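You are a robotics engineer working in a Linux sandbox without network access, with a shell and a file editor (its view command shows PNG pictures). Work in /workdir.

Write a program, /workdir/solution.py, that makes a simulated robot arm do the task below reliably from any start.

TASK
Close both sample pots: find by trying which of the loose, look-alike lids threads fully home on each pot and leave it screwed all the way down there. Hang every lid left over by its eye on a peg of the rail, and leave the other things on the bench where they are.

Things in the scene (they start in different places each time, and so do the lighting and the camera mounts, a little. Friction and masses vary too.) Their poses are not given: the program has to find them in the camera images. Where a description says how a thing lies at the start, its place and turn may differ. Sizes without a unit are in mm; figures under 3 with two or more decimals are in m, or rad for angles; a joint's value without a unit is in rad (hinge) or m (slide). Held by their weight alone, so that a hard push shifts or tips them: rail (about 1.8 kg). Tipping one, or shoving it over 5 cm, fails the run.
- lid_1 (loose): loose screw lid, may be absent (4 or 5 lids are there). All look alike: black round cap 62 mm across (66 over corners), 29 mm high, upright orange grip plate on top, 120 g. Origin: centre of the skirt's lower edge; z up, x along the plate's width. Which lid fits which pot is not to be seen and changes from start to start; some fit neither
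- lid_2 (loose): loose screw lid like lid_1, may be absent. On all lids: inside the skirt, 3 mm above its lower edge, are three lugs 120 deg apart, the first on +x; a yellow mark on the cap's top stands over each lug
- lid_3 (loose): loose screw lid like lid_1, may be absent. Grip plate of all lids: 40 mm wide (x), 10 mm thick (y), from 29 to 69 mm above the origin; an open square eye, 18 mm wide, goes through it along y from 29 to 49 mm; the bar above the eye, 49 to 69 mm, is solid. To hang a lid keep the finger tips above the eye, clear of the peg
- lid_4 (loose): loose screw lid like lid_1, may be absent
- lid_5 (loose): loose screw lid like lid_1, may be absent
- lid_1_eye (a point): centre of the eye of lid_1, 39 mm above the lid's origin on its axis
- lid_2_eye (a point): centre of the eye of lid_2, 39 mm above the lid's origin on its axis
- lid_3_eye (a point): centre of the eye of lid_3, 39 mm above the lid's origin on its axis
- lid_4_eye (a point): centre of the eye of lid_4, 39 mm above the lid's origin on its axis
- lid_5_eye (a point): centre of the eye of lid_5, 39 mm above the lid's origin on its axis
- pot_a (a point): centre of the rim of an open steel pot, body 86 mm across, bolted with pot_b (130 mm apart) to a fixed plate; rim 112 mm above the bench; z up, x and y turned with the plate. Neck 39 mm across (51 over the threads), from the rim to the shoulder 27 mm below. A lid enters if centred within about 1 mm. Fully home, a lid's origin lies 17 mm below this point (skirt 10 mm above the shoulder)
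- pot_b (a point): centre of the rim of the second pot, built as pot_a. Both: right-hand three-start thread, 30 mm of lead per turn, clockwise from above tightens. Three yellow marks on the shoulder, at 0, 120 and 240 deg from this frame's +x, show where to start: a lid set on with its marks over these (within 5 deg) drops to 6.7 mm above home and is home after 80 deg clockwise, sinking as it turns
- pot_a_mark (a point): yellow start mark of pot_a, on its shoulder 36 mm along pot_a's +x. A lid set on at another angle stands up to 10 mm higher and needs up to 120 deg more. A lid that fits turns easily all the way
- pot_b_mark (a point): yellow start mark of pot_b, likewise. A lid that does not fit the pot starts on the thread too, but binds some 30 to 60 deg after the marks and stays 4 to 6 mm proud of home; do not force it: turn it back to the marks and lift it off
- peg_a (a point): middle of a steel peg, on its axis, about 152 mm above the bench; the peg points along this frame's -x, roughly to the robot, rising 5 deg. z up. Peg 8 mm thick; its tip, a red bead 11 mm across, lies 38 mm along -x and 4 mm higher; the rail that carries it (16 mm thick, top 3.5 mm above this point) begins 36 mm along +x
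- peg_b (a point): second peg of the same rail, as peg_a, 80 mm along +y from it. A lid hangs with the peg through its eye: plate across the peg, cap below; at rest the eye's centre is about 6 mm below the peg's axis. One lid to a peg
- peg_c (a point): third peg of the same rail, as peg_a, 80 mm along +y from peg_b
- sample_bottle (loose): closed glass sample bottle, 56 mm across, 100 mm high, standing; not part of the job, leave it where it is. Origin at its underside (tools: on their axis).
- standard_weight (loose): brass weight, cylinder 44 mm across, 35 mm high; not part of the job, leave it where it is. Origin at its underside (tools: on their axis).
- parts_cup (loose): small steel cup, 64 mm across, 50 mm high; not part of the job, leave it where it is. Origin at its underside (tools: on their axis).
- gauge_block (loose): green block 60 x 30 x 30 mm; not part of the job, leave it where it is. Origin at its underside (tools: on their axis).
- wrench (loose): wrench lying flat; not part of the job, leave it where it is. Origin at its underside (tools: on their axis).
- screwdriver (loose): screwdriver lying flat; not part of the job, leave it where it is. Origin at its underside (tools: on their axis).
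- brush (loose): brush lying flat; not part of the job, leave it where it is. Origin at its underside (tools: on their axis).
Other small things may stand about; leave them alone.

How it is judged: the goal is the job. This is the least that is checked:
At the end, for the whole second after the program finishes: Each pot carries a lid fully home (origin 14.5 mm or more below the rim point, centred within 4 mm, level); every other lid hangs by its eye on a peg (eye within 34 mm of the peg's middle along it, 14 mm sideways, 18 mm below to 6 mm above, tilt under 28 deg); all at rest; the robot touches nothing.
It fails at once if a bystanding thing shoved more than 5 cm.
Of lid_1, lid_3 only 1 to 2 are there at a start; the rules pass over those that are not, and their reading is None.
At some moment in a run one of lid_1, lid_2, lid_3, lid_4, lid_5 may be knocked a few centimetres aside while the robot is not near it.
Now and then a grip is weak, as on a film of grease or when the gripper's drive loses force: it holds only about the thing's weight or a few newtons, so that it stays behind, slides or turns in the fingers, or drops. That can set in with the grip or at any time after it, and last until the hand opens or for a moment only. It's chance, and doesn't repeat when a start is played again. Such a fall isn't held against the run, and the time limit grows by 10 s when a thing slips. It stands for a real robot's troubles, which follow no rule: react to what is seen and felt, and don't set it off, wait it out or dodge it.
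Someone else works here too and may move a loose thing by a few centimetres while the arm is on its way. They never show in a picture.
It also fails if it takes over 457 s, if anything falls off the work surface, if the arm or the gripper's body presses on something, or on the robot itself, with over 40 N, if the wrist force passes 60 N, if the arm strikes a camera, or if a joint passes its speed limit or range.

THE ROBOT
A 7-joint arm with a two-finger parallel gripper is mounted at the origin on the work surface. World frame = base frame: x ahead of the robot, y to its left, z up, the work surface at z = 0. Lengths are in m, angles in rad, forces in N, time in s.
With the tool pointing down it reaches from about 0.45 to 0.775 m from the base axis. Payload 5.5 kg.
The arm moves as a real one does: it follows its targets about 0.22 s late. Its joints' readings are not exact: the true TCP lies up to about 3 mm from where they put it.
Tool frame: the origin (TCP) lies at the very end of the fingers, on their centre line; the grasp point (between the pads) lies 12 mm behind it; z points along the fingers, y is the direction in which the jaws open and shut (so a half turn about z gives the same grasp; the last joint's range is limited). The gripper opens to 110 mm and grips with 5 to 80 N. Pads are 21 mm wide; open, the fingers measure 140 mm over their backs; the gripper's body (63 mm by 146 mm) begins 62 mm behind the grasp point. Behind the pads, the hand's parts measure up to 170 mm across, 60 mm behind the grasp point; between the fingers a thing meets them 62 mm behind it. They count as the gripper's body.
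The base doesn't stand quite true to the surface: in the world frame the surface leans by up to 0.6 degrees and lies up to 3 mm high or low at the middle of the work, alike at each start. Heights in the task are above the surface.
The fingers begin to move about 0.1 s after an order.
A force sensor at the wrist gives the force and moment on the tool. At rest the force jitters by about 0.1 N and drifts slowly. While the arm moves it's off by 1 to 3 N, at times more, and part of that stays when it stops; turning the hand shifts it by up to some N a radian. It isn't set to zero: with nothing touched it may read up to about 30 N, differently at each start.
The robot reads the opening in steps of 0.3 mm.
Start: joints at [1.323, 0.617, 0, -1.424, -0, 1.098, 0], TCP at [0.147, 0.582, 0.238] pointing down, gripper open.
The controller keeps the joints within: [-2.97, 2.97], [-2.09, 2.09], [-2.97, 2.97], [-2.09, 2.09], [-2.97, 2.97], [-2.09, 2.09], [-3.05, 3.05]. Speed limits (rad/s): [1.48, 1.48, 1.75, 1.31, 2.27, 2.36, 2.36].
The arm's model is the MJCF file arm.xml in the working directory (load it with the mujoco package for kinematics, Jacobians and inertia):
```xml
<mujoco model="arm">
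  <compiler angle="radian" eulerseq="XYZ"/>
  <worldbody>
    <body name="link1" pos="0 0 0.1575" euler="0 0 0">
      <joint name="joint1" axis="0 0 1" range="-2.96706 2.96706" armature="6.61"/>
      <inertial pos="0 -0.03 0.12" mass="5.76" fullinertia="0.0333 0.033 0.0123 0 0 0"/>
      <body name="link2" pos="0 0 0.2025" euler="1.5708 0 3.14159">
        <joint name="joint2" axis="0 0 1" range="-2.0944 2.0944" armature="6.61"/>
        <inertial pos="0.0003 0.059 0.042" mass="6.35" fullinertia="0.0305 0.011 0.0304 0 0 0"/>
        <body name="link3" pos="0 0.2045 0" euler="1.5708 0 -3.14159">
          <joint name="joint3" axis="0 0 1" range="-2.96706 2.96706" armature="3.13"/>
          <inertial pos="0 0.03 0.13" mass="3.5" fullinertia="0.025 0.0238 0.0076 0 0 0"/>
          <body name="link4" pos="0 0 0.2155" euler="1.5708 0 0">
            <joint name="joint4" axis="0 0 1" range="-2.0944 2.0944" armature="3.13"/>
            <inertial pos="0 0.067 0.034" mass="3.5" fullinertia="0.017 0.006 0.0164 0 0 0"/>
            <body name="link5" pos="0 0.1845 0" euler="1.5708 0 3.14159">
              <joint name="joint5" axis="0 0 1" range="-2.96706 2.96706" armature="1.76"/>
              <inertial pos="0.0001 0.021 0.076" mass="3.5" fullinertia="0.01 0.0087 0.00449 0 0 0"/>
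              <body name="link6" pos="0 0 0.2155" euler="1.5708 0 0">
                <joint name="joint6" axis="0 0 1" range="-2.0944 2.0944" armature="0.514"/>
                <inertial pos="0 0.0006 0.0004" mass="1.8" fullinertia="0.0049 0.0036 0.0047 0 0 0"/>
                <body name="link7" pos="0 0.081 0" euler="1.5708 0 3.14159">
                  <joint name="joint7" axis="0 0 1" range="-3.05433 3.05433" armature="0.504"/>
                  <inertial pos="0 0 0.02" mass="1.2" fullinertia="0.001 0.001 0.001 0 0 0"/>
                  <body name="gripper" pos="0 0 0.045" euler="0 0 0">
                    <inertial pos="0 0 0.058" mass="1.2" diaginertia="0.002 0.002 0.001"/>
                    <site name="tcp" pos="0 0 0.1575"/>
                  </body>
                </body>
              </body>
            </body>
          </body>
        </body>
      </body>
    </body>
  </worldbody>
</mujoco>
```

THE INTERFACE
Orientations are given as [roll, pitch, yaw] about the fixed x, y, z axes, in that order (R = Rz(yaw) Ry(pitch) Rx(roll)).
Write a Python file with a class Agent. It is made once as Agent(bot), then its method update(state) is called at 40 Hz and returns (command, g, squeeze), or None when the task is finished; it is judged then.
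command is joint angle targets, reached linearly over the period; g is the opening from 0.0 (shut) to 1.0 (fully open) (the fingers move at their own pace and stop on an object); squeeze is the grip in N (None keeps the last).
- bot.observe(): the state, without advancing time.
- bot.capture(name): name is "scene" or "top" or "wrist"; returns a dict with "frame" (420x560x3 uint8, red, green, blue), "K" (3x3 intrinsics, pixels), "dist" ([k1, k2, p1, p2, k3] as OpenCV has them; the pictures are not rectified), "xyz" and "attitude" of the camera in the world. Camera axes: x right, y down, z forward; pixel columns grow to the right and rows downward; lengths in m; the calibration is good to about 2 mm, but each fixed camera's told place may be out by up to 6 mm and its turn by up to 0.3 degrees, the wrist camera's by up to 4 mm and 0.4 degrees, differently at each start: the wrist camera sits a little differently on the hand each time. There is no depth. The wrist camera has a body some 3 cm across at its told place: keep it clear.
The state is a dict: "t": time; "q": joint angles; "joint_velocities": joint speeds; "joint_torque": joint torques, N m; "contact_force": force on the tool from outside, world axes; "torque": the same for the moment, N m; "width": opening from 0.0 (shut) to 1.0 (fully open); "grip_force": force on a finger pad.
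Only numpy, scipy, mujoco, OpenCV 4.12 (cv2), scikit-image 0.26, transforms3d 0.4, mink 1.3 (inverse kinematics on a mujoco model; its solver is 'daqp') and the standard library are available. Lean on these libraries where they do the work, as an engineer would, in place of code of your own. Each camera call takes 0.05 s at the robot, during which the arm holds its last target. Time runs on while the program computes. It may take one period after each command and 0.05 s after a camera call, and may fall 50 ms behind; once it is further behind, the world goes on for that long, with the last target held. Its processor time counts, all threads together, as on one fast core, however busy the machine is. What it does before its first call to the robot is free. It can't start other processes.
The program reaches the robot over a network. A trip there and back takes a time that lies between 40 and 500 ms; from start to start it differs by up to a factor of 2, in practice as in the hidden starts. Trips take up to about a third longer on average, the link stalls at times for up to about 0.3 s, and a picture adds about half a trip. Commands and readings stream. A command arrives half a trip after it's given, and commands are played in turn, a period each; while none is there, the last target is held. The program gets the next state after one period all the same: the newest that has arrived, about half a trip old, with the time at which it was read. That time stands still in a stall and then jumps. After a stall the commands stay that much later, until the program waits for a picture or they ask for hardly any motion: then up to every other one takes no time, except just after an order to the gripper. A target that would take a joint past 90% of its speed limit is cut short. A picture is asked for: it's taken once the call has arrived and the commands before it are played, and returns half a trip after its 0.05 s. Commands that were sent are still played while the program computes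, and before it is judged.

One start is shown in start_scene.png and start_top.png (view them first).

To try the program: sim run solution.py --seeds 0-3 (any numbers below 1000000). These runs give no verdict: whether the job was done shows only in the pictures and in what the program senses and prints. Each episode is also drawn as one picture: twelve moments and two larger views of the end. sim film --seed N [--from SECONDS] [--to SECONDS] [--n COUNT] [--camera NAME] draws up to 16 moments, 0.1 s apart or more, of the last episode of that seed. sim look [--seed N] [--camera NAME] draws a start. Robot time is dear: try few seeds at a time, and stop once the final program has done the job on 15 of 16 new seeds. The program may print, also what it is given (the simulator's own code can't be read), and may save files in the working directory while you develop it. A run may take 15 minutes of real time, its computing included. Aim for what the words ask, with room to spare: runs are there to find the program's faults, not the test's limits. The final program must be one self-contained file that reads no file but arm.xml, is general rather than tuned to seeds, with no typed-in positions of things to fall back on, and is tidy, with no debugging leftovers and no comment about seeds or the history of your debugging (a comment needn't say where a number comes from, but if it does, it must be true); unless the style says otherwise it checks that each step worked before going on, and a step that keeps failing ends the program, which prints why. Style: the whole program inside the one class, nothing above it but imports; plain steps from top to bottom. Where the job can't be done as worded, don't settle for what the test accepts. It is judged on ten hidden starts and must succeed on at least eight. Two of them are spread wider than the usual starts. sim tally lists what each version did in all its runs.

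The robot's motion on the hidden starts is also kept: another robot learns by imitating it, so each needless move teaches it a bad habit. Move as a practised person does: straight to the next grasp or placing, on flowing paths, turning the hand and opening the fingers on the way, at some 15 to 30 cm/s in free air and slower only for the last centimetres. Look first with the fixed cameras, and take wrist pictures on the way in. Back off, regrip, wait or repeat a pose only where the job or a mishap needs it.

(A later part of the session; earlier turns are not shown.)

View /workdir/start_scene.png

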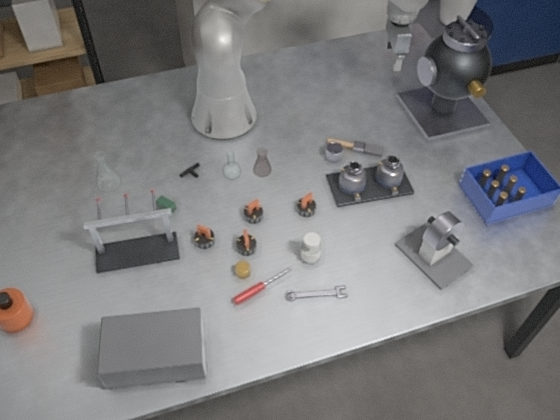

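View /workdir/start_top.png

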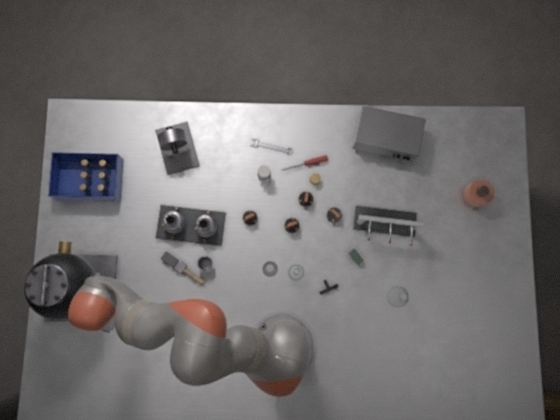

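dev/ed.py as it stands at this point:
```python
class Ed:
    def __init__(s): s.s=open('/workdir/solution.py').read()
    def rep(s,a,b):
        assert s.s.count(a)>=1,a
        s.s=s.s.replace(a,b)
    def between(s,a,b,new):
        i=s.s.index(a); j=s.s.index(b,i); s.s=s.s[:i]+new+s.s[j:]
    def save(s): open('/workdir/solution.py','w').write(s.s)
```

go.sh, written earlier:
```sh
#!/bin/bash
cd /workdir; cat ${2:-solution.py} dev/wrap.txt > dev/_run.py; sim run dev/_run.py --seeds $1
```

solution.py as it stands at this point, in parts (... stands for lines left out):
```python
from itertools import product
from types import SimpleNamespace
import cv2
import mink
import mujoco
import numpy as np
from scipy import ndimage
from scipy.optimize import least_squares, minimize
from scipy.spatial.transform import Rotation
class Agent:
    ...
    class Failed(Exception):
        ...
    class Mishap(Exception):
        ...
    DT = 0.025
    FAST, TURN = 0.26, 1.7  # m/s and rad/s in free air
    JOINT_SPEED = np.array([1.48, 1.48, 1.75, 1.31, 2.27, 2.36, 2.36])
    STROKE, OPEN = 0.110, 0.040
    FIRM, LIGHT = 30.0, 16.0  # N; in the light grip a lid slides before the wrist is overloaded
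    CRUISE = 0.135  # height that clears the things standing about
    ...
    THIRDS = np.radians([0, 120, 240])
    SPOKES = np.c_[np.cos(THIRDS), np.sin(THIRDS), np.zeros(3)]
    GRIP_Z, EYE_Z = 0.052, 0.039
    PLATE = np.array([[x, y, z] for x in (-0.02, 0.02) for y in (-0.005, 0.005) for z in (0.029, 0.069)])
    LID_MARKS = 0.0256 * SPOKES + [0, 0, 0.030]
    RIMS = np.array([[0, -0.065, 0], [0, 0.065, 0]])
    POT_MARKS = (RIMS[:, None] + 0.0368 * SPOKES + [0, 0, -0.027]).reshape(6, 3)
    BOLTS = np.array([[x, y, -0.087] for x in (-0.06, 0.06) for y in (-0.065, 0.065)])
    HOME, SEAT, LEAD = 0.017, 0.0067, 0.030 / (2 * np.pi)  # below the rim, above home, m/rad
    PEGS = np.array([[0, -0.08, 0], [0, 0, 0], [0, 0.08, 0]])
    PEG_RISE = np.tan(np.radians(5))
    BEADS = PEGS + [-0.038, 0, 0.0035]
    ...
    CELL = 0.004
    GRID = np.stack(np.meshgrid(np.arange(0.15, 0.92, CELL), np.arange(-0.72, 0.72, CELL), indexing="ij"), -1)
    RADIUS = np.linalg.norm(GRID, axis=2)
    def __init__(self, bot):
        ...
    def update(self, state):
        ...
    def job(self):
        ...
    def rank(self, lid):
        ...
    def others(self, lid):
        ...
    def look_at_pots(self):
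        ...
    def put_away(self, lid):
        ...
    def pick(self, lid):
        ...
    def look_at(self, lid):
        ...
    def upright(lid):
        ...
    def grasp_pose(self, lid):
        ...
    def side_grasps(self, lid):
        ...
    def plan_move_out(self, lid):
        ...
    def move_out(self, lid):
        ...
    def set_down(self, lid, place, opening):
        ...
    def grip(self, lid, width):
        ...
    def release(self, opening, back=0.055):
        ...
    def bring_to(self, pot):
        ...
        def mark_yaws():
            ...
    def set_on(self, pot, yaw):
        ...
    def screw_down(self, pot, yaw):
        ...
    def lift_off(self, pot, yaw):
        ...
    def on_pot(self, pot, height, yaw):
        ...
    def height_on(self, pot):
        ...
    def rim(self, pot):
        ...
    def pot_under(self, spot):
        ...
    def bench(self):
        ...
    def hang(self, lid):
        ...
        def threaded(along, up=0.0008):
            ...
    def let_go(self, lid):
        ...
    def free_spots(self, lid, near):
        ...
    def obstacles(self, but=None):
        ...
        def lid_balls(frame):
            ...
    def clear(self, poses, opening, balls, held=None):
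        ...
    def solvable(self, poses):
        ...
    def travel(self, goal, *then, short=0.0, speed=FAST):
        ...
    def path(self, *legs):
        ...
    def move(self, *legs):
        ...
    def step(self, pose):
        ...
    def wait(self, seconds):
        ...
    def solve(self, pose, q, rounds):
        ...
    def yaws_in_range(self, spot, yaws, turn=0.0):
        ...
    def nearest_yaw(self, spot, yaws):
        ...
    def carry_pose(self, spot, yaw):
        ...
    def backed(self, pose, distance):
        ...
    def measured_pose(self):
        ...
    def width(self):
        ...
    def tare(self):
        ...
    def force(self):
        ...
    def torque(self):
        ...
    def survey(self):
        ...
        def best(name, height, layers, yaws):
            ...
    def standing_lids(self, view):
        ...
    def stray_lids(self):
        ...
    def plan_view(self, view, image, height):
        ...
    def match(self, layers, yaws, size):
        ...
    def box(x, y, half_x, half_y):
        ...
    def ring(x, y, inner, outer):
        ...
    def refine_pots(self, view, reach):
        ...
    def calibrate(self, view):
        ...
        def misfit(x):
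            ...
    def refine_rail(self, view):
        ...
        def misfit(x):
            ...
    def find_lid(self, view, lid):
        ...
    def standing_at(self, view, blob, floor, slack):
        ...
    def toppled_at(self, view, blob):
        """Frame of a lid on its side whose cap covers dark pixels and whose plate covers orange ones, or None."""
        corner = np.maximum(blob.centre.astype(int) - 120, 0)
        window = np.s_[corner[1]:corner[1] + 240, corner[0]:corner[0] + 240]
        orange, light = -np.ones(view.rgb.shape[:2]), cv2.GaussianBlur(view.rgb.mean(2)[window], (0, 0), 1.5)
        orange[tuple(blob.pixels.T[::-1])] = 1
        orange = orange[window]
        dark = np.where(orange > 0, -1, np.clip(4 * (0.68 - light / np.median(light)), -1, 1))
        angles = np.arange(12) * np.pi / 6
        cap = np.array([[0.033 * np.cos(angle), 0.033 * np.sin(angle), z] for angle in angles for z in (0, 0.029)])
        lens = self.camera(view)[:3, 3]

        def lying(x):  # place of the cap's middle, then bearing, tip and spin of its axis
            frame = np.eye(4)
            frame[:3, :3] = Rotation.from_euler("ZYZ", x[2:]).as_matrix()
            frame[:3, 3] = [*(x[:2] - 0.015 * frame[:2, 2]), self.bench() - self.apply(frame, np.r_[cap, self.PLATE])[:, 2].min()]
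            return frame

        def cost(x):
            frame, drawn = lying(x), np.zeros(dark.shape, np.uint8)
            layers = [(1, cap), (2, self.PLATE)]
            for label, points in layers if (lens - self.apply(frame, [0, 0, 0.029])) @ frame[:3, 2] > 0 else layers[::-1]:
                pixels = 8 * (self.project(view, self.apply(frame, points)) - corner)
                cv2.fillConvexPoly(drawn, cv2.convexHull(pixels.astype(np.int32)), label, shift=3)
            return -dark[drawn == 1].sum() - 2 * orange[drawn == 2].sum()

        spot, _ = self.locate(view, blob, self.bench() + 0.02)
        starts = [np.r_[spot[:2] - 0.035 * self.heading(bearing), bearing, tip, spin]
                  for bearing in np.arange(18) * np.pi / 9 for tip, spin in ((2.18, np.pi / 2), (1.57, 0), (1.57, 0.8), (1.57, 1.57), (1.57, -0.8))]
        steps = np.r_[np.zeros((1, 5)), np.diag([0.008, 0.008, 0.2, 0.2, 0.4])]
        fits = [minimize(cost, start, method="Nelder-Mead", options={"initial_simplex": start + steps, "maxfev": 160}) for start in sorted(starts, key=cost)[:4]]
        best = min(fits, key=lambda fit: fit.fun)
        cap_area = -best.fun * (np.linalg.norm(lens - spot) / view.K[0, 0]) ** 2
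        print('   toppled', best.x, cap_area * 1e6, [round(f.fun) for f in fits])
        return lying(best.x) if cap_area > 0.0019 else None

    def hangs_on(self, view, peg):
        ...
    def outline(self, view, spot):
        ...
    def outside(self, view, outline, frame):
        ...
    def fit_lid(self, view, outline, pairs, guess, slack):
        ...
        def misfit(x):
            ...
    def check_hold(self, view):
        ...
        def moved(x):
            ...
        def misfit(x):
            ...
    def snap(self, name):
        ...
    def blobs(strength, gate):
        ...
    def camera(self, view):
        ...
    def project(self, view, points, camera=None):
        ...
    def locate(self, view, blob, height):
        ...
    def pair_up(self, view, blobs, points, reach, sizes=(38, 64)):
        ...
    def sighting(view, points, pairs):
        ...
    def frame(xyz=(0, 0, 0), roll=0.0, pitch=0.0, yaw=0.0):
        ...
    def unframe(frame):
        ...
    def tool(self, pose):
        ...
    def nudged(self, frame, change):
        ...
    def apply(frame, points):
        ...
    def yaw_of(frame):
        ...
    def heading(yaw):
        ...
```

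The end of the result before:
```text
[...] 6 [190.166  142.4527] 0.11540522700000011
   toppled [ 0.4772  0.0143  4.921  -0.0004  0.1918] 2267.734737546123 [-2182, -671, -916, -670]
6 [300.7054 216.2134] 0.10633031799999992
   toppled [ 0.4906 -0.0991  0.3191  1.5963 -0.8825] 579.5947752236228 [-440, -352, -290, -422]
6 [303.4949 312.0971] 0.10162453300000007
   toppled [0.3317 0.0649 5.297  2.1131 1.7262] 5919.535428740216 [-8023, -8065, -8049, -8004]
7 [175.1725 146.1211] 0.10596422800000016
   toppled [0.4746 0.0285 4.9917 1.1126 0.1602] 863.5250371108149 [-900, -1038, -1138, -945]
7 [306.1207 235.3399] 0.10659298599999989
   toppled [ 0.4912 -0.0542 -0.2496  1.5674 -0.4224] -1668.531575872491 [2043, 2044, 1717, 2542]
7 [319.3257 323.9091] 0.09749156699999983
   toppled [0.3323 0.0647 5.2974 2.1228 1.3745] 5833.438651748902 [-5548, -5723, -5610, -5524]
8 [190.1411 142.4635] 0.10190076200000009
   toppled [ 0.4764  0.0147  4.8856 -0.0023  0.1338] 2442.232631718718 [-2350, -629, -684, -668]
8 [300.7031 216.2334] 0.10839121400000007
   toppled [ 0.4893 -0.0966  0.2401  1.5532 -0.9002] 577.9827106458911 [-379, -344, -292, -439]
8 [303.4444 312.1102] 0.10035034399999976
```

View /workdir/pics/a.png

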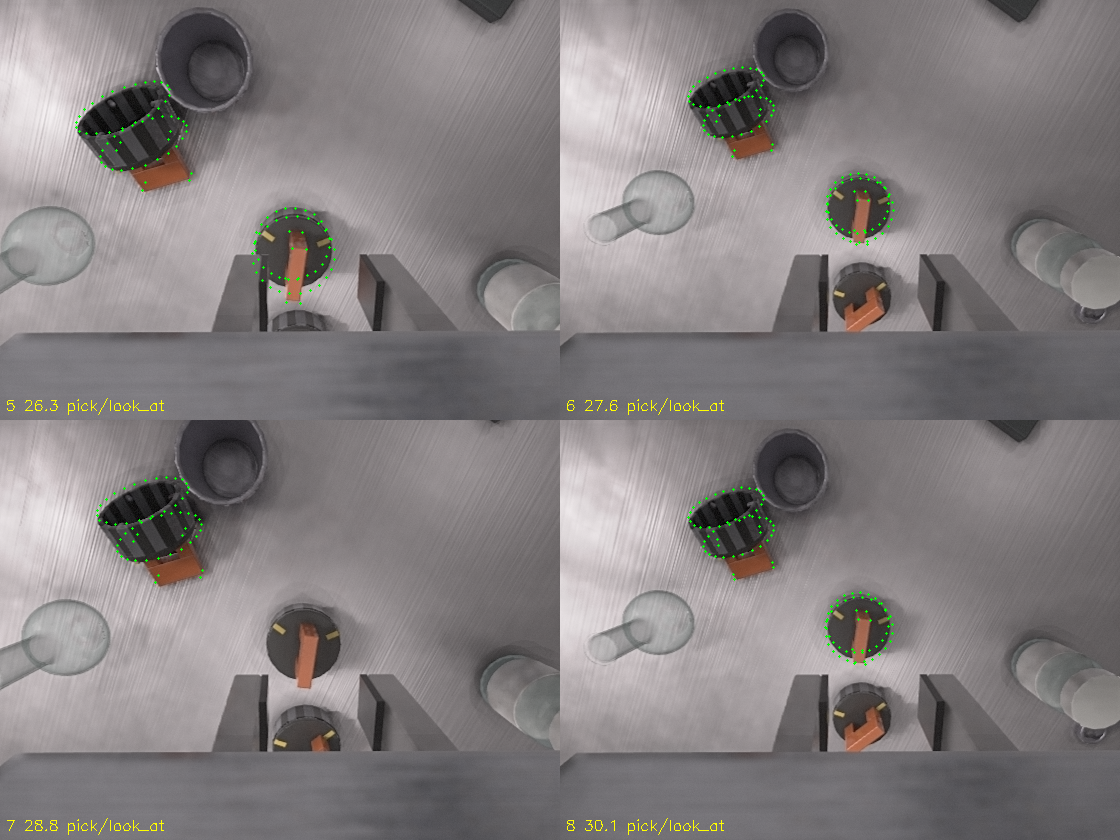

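```bash
cd /workdir/dev; python - <<'E'
from ed import Ed
e=Ed()
e.rep("return lying(best.x) if cap_area > 0.0019 else None","return lying(best.x) if cap_area > 0.0022 and np.cos(best.x[3]) < 0.5 else None")
e.save()
E
./go.sh 3-6 | grep -v -E '^    (pots|rail|   stand)'
```

```text
seed 3: ran (163.71 s, 0.93 s of it while the program computed)
  peaks (forces smoothed over 0.04 s; joint_speed as a share of its limit): {'wrist_N': 18.25, 'joint_speed': 0.74}; upsets: ['lid_1 was moved 25 mm at 4.8 s', 'lid_5 knocked at 51.6 s']
  printed:
    /workdir/data/run_1799221438.75_2a79.pks
    lid [  563.7346  -257.427     -0.4265    -0.1405    -0.0498 -2397.6706] [ 6.4122  6.2018 -0.2296]
    lid [  481.5744  -253.4308    -2.6447    -0.0697    -0.361  -2120.5907] [-3.7492 -5.802  -2.4478]
    hold 1 [-1.8893 -1.3197  0.1041] pitch -0.7 [-0. -0.] edge 0.5 dx 0.5
    seat -1.8 [-1.0399 -0.5307  4.8713]
    bottomed [35.7    22.4996] 5.7 Mz 0.018 drift [-0.2 -0.3  0.4]
    tight [49.     42.3843] 5.5 [-0.0666  0.8741 -4.3391]
    hold 1 [-2.7529  0.0374 -1.6087] pitch -1.4 [ 0. -0.] edge 0.5 dx 0.5
    seat -0.3 [-0.5126 -0.8579  5.0639]
    bottomed [39.9    26.4616] 5.5 Mz 0.021 drift [0.1 0.4 0.5]
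    tight [48.65   41.6295] 5.3 [ 1.1282  3.7003 -2.781 ]
    hold 1 [-3.2968  0.16   -1.5326] pitch -0.2 [0.  0.1] edge -0.6 dx -0.1
    hung [ -0.786    3.566    0.0556  73.3329  10.9372 -16.0129] 0.18080344890725542
    lid [  471.3525   118.2717    -0.7567     0.5607    -0.2577 -2953.7527] [ 2.0301  1.9005 -0.5598]
    hold 2 [-1.4938 -0.0458  0.346 ] pitch 0.6 [ 0.1 -0.2 -0.1  0.3] edge -0.5 dx 0.1
    seat -0.5 [-0.717  -0.2946  4.862 ]
    bottomed [32.2    18.7745] 6.0 Mz 0.005 drift [-0.3 -0.2  0.3]
    tight [49.7    43.1085] 5.8 [-0.3132  0.2333 -4.9219]
    hold 2 [-1.3948 -0.0419  0.4821] pitch 0.8 [ 0.1 -0.3 -0.1  0.4] edge -0.2 dx 0.2
    seat -0.4 [-0.9265 -0.4687  4.8553]
    bottomed [39.2    22.4468] 5.8 Mz 0.036 drift [-0.7  0.7  0.1]
    tight [45.85   35.0894] 5.1 [-0.6826 -0.141  18.4649]
    hold 2 [-1.3814 -0.0429  0.6584] pitch 1.0 [ 0.1 -0.2 -0.1  0.3] edge -0.2 dx 0.0
    hung [-0.7828  4.2614 -0.0492 85.0612 19.8542  8.5162] 0.17057412213907241
    lid [  667.9059   102.3895    -0.2797     0.1109    -0.2219 -1218.7249] [-13.4164  22.0182  -0.0828]
    hold 2 [-1.7669 -0.1928 -0.2371] pitch -0.4 [-0.1 -0.5  0.1  0.3] edge 0.3 dx -0.3
    seat -1.1 [-0.9693 -0.3927  4.6184]
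    bottomed [31.5    18.2998] 6.0 Mz 0.008 drift [-0.2  0.2 -0.4]
    tight [51.1    43.2097] 5.8 [-0.2238 -0.436  -4.8055]
    hold 2 [-2.0594  0.1067 -1.363 ] pitch -0.4 [ 0.1 -0.3 -0.1  0.4] edge -0.0 dx -0.3
    seat 0.0 [-1.1195 -0.0159  4.7787]
    bottomed [34.3    21.5629] 5.8 Mz 0.044 drift [-0.3  0.6  0. ]
    tight [51.1    44.3713] 5.6 [-0.4537  0.8513 -3.1697]
    hold 2 [-1.9389  0.1072 -1.0506] pitch -0.2 [ 0.  -0.3 -0.   0.4] edge -0.2 dx 0.1
    hung [-0.4597  4.047   0.0598 81.2146  0.6997 10.6823] 0.15575732481180893
    lid [567.4216 -81.005   -0.5237  -1.823   -0.1758 583.3456] [ 2.0993  2.6238 -0.3267]
    120 s: the lid slipped out of the fingers
    lid [567.5652 -81.3178  -0.687   -0.4727  -0.1056 574.1366] [ 0.0438 -0.2877 -0.5542]
    hold 1 [-1.9201 -0.1331  0.0632] pitch -0.3 [-0. -0.] edge 0.2 dx 0.5
    seat -1.1 [-0.4276 -0.2451  5.5295]
    bottomed [31.5    18.7657] 6.0 Mz 0.008 drift [ 0.3  0.1 -0.3]
    tight [49.35   42.7408] 5.8 [-0.1658  0.6111 -4.8927]
    hold 1 [-1.7328 -0.0138 -0.8094] pitch -0.7 [ 0. -0.] edge 0.4 dx 0.2
    seat 0.3 [-0.8821 -0.243   4.8713]
    bottomed [105.      91.0978] -0.0 Mz 0.012 drift [0.3 0.  0.4]
    tight [116.55   109.9175] -0.1 [ 1.6843  2.3313 -3.5782]
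    lid [ 455.9085 -125.1963   -1.6027   -0.9591   -0.1625  693.0395] [-1.4138  2.4324 -1.4057]
    hold 1 [-1.7472 -0.0468  0.073 ] pitch -0.3 [-0. -0.] edge 0.3 dx 0.3
    seat -1.1 [-0.2621 -0.9664  5.0343]
    bottomed [102.2     88.9977] 0.2 Mz 0.024 drift [ 0.4 -0.2  0. ]
    tight [116.2   109.585] 0.0 [-0.5475  0.6917 -2.2212]
    Done: both pots are closed and the other lids hang on the rail.
seed 4: ran (87.78 s, 0.99 s of it while the program computed)
  peaks (forces smoothed over 0.04 s; joint_speed as a share of its limit): {'wrist_N': 23.44, 'joint_speed': 0.78}
  printed:
    /workdir/data/run_1799221438.90_f707.pks
    lid [ 441.7807 -249.4548   -4.552    -0.3999   -0.4792 -642.9968] [ 4.7916 -0.025  -0.5396]
    lid [ 365.9164 -311.7186   -7.1093    1.2432   -0.336  -349.2805] [ 0.9258 -6.2908 -3.0969]
    hold 1 [-1.5518 -0.6757  0.0133] pitch -0.0 [-0. -0.] edge 0.0 dx 0.1
    seat -1.8 [-0.2616  0.1271  4.6914]
    bottomed [39.9    23.4315] 5.6 Mz 0.019 drift [-0.1  0.  -0. ]
    tight [51.1    43.0251] 5.4 [-1.0896 -1.0305 -3.2683]
    hold 1 [-1.33   -0.0316 -1.6959] pitch -1.6 [ 0.  -0.1] edge 0.7 dx 0.0
    seat 0.7 [-0.7303 -0.6518  7.2758]
    bottomed [112.      95.5322] -0.4 Mz 0.008 drift [-0.1  0.4 -0.1]
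    tight [119.7    110.7769] -0.7 [0.4477 0.1172 6.5163]
    lid [  473.2283    16.326     -5.6242     1.0598    -0.1712 -1290.6258] [ 4.2391 -2.2442 -1.6118]
    hold 1 [-0.8789 -0.1195  0.0165] pitch -0.2 [-0. -0.] edge 0.2 dx -0.6
    seat -1.6 [-1.0157 -0.8552  4.7714]
    bottomed [106.4     89.9281] 0.1 Mz 0.024 drift [ 0.1  0.4 -0.1]
    tight [111.3    99.721] -0.4 [-1.9565 -1.1394 21.3233]
    lid [ 516.1241  -74.2422   -4.8332   -0.6891    0.0653 1094.6598] [ 3.135  -0.8125 -0.8207]
    hold 1 [-2.1334 -0.1928  0.0856] pitch -0.4 [-0. -0.] edge 0.3 dx 0.7
    hung [-1.5618  4.619  -0.168  86.0304 32.0984  8.9007] 0.24640279702026646
    lid [ 667.0057 -107.7413   -4.7613    0.4503   -0.3117  805.0649] [ 2.0166 -2.3115 -0.7489]
    hold 1 [-1.5129 -0.374   0.0615] pitch -0.4 [-0. -0.] edge 0.3 dx 0.1
    hung [   6.2868    4.425     0.8481   85.8213 -109.3151  -30.4966] 0.3041199771387255
    Done: both pots are closed and the other lids hang on the rail.
seed 5: ran (89.58 s, 0.88 s of it while the program computed)
  peaks (forces smoothed over 0.04 s; joint_speed as a share of its limit): {'wrist_N': 24.66, 'joint_speed': 0.61}; upsets: ['lid_5 knocked at 61.9 s']
  printed:
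    /workdir/data/run_1799221438.93_7540.pks
    lid [  457.6222   115.4675    -3.2876     1.1731    -0.117  -2606.8995] [ 1.0495 -1.8017 -0.0866]
    hold 2 [-2.8223 -3.0001 -0.2032] pitch -0.3 [-0.1 -0.2  0.1  0.1] edge 0.3 dx -1.4
    seat 0.2 [-0.7239 -0.0742  4.9988]
    bottomed [34.3    22.0581] 5.7 Mz 0.061 drift [ 0.1 -0.3  0. ]
    tight [47.25   40.9857] 5.6 [-0.4973  1.3938 -2.1242]
    hold 2 [-1.7197 -0.0039 -0.2602] pitch -0.5 [-0.  -0.2  0.   0.2] edge 0.1 dx 0.1
    seat 0.2 [-0.2378 -0.1776  5.0756]
    bottomed [31.5    19.2318] 6.0 Mz 0.033 drift [-0.2 -0.1 -0. ]
    tight [45.85   39.3614] 5.9 [-0.321   0.9701 -2.1582]
    hold 2 [-1.7185 -0.0075 -0.0302] pitch 0.1 [ 0.  -0.3 -0.   0.4] edge -0.4 dx 0.2
    hung [-0.8387  3.2123 -0.2934 65.5689 20.8089 -9.2992] 0.2200295217378141
    lid [ 549.8751   93.2487   -3.556    -0.6151    0.3262 1643.9525] [-2.6976  3.9794 -0.355 ]
    hold 1 [-2.0062 -0.1972 -0.0169] pitch 0.3 [-0.  0.] edge -0.2 dx 0.5
    seat -1.4 [-0.5854 -0.3615  5.3884]
    bottomed [33.6    21.3278] 5.8 Mz -0.005 drift [-0.2  0.3 -0.1]
    tight [53.2    46.9372] 5.6 [ 0.6887  0.2879 -7.6666]
    hold 1 [-2.6245 -0.0573 -1.2031] pitch 0.0 [ 0. -0.] edge 0.2 dx 0.4
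    seat -0.0 [-0.7649 -0.5335  5.0401]
    bottomed [100.8     87.6024] 0.3 Mz 0.063 drift [ 0.1  0.5 -0. ]
    tight [104.65    95.2925] -0.1 [-0.4221 -0.9545 16.0208]
    lid [ 469.6451   19.1384   -3.6369    0.843    -0.1657 -381.7186] [-2.9276  1.8692 -0.4359]
    hold 1 [-1.7772 -0.0407 -0.0074] pitch 0.2 [-0.  0.] edge -0.1 dx 0.2
    seat -1.0 [-0.4344 -0.135   4.7235]
    bottomed [102.2     86.8971] 0.3 Mz 0.034 drift [ 0.1  0.8 -0.3]
    tight [114.45   106.8867] 0.1 [ 0.3985 -0.222  -2.7543]
    lid [ 461.6816 -161.8907   -2.555    -0.2356   -0.2567 -527.4507] [ 13.1089 -35.16     0.646 ]
    hold 1 [-1.7959  0.0125  0.0051] pitch 0.1 [0. 0.] edge -0.1 dx 0.3
    hung [  1.3897   3.1446  -0.0678  72.7135 -36.2912  -5.3969] 0.2461979635657201
    Done: both pots are closed and the other lids hang on the rail.
seed 6: ran (143.56 s, 2.3 s of it while the program computed)
  peaks (forces smoothed over 0.04 s; joint_speed as a share of its limit): {'wrist_N': 35.76, 'joint_speed': 0.8}; upsets: ['lid_1 knocked at 70.2 s']
  printed:
    /workdir/data/run_1799221438.82_41a5.pks
    lid [  465.1428    -6.1095    -1.0506     2.6009     0.0511 -1701.0559] [ 2.4142  5.9862 -1.8314]
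    hold 1 [-0.2564 -1.9921 -0.0433] pitch -0.1 [-0. -0.] edge 0.0 dx -1.2
    16 s: the lid slid in the fingers as it was set on
    lid [ 584.7566  159.8176  100.1826  -17.9111   20.9799 -201.954 ] [ 3.229  -1.2801  1.2528]
    18 s: the hand can't get at the lid
    lid [  621.0371   -81.0289     0.8071     1.2633     0.6921 -3140.4976] [2.3085 3.0668 0.0262]
    lid [ 601.3643  -36.6315    0.6215   -1.4511    0.032  3138.7151] [-1.3643 -0.5358 -0.0625]
    hold 2 [-1.8342 -0.1556 -0.1848] pitch 0.1 [-0.1 -0.2  0.1  0.2] edge 0.0 dx -0.3
    seat 19.0 [-0.3882 -0.107   5.6443]
    33 s: the lid did not enter
    lid [  581.2469    29.1033     0.6276    -0.514     -0.1457 -2120.8161] [ 2.5182  5.199  -0.0421]
    hold 2 [-2.1593 -0.2344 -0.0007] pitch -0.4 [-0.  -0.3  0.   0.3] edge 0.3 dx -0.7
    seat -0.3 [-0.6838  0.1088  5.212 ]
    bottomed [35.7    21.0981] 5.9 Mz 0.105 drift [ 0.1 -0.2  0.1]
    tight [37.1    24.5971] 5.5 [-0.456  -0.2029  9.0657]
    hold 2 [-2.9862 -0.1239 -0.2202] pitch -0.5 [ 0.  -0.2 -0.   0.2] edge 0.1 dx -0.1
    seat 0.3 [-0.8613 -0.2668  4.6212]
    bottomed [32.9    19.3021] 5.9 Mz 0.079 drift [-0.3 -0.3  0. ]
    tight [43.4    35.9502] 5.9 [0.7342 0.8997 0.4514]
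    hold 2 [-3.092  -0.0875  0.0739] pitch -0.4 [-0.1 -0.4  0.1  0.4] edge 0.0 dx 0.0
    hung [-0.2102  5.2668  0.2843 99.404  -4.5766  3.4162] 0.2759228054932379
    lid [  520.0891  -143.2681     0.2514     0.1074    -0.1932 -2107.4666] [ 1.3604  0.8276 -0.5294]
    hold 2 [-2.3084 -0.054  -0.0713] pitch -0.6 [-0.  -0.3  0.   0.2] edge 0.5 dx -0.9
    seat -0.0 [-0.5955 -0.4964  5.3145]
    bottomed [35.7    21.7992] 5.8 Mz 0.116 drift [ 0.6 -0.5  0. ]
    tight [37.8    25.7574] 5.4 [ 0.2407 -1.4438  9.3017]
    hold 2 [-2.0374 -0.0027  0.1326] pitch -0.6 [ 0.  -0.3 -0.   0.3] edge -0.0 dx 0.1
    seat 0.4 [-0.6379 -0.8344  4.7832]
    bottomed [34.3   20.166] 5.9 Mz 0.1 drift [-0.1 -0.5  0.2]
    tight [38.5    28.3297] 5.4 [-1.9895 -1.5055 15.4436]
    hold 2 [-2.076  -0.1087  0.4821] pitch -0.4 [-0.  -0.3  0.   0.3] edge -0.1 dx 0.1
    hung [ 0.1949  5.2917  0.2339 96.118  -7.8488  4.4483] 0.26777851402097497
    lid [ 392.9476 -226.6647   -1.8592    0.1379   -0.4466  963.7329] [ 2.2189  1.431  -2.6401]
    hold 1 [-2.2931 -0.2388  0.1187] pitch -0.5 [-0. -0.] edge 0.4 dx 0.9
    seat -0.7 [-0.8096 -0.4284  5.1602]
    bottomed [37.1    23.4296] 5.7 Mz 0.1 drift [0.3 0.2 0.2]
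    tight [39.9   28.094] 5.3 [ 0.5081 -0.5802 10.0718]
    hold 1 [-2.1831 -0.0237 -0.8712] pitch -0.5 [ 0. -0.] edge 0.1 dx 0.2
    seat 0.2 [-0.7067 -0.3935  4.5166]
    tight [74.2    57.2644] 2.5 [-0.2491  0.2039 -0.0972]
    117 s: it is not clear whether the lid fits
    lid [585.6826 290.4225  92.5789 -13.1084  -4.7061 718.9189] [ 0.6988  0.0783 -4.9777]
    118 s: the hand can't get at the lid
    lid [586.1583 291.1062  94.3285 -14.2201 -10.916  718.0707] [0.4758 0.6837 1.7496]
    120 s: the hand can't get at the lid
    124 s: the lid is not to be seen
    lid [586.3172 291.4358  96.1165 -14.2123  -6.4759 718.3514] [0.1589 0.3296 1.788 ]
    126 s: the hand can't get at the lid
    131 s: the lid is not to be seen
       toppled [0.4851 0.2733 3.7179 2.0979 1.654 ] 3636.9860040214858 [-2565, -2543, -2562, -2456]
    lid [  496.016    280.4062    43.3955  2099.41     -71.8677 -1036.4237] [-88.7405 120.5885 -56.7872]
       toppled [ 0.515   0.277   3.4737  3.5781 -1.1894] 4085.0867387934404 [-4246, -4142, -4597, -4145]
    lid [ 509.02    274.9797   68.0592 2733.0065 -158.0056 1554.3524] [13.004  -5.4265 24.6638]
    137 s: the hand can't get at the lid
    lid [586.3345 291.6195  97.19   -15.152   -7.066  720.565 ] [0.0174 0.1837 1.0735]
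    139 s: the hand can't get at the lid
    lid [586.2079 291.0573  94.0997 -15.2826  -7.9991 719.2744] [-0.1266 -0.5621 -3.0903]
    139 s: the hand can't get at the lid
       toppled [ 0.5126  0.2804  3.3039  2.599  -0.462 ] 4030.594995062142 [-3562, -3827, -3878, -3473]
    lid [  520.2454   281.6896    70.0219 -2879.0669   480.4901   688.8894] [11.2255  6.7099  1.9627]
    141 s: the hand can't get at the lid
    lid [585.9744 290.9899  94.8168 -14.5686  -4.7522 718.5009] [-0.2335 -0.0675  0.7171]
    142 s: the hand can't get at the lid
    Stopped: one lid keeps going wrong: the hand can't get at the lid
seed 3 drawn, picture: /workdir/pics/film_39_3.png
seed 4 drawn, picture: /workdir/pics/film_39_4.png
seed 5 drawn, picture: /workdir/pics/film_39_5.png
seed 6 drawn, picture: /workdir/pics/film_39_6.png
4 run
```

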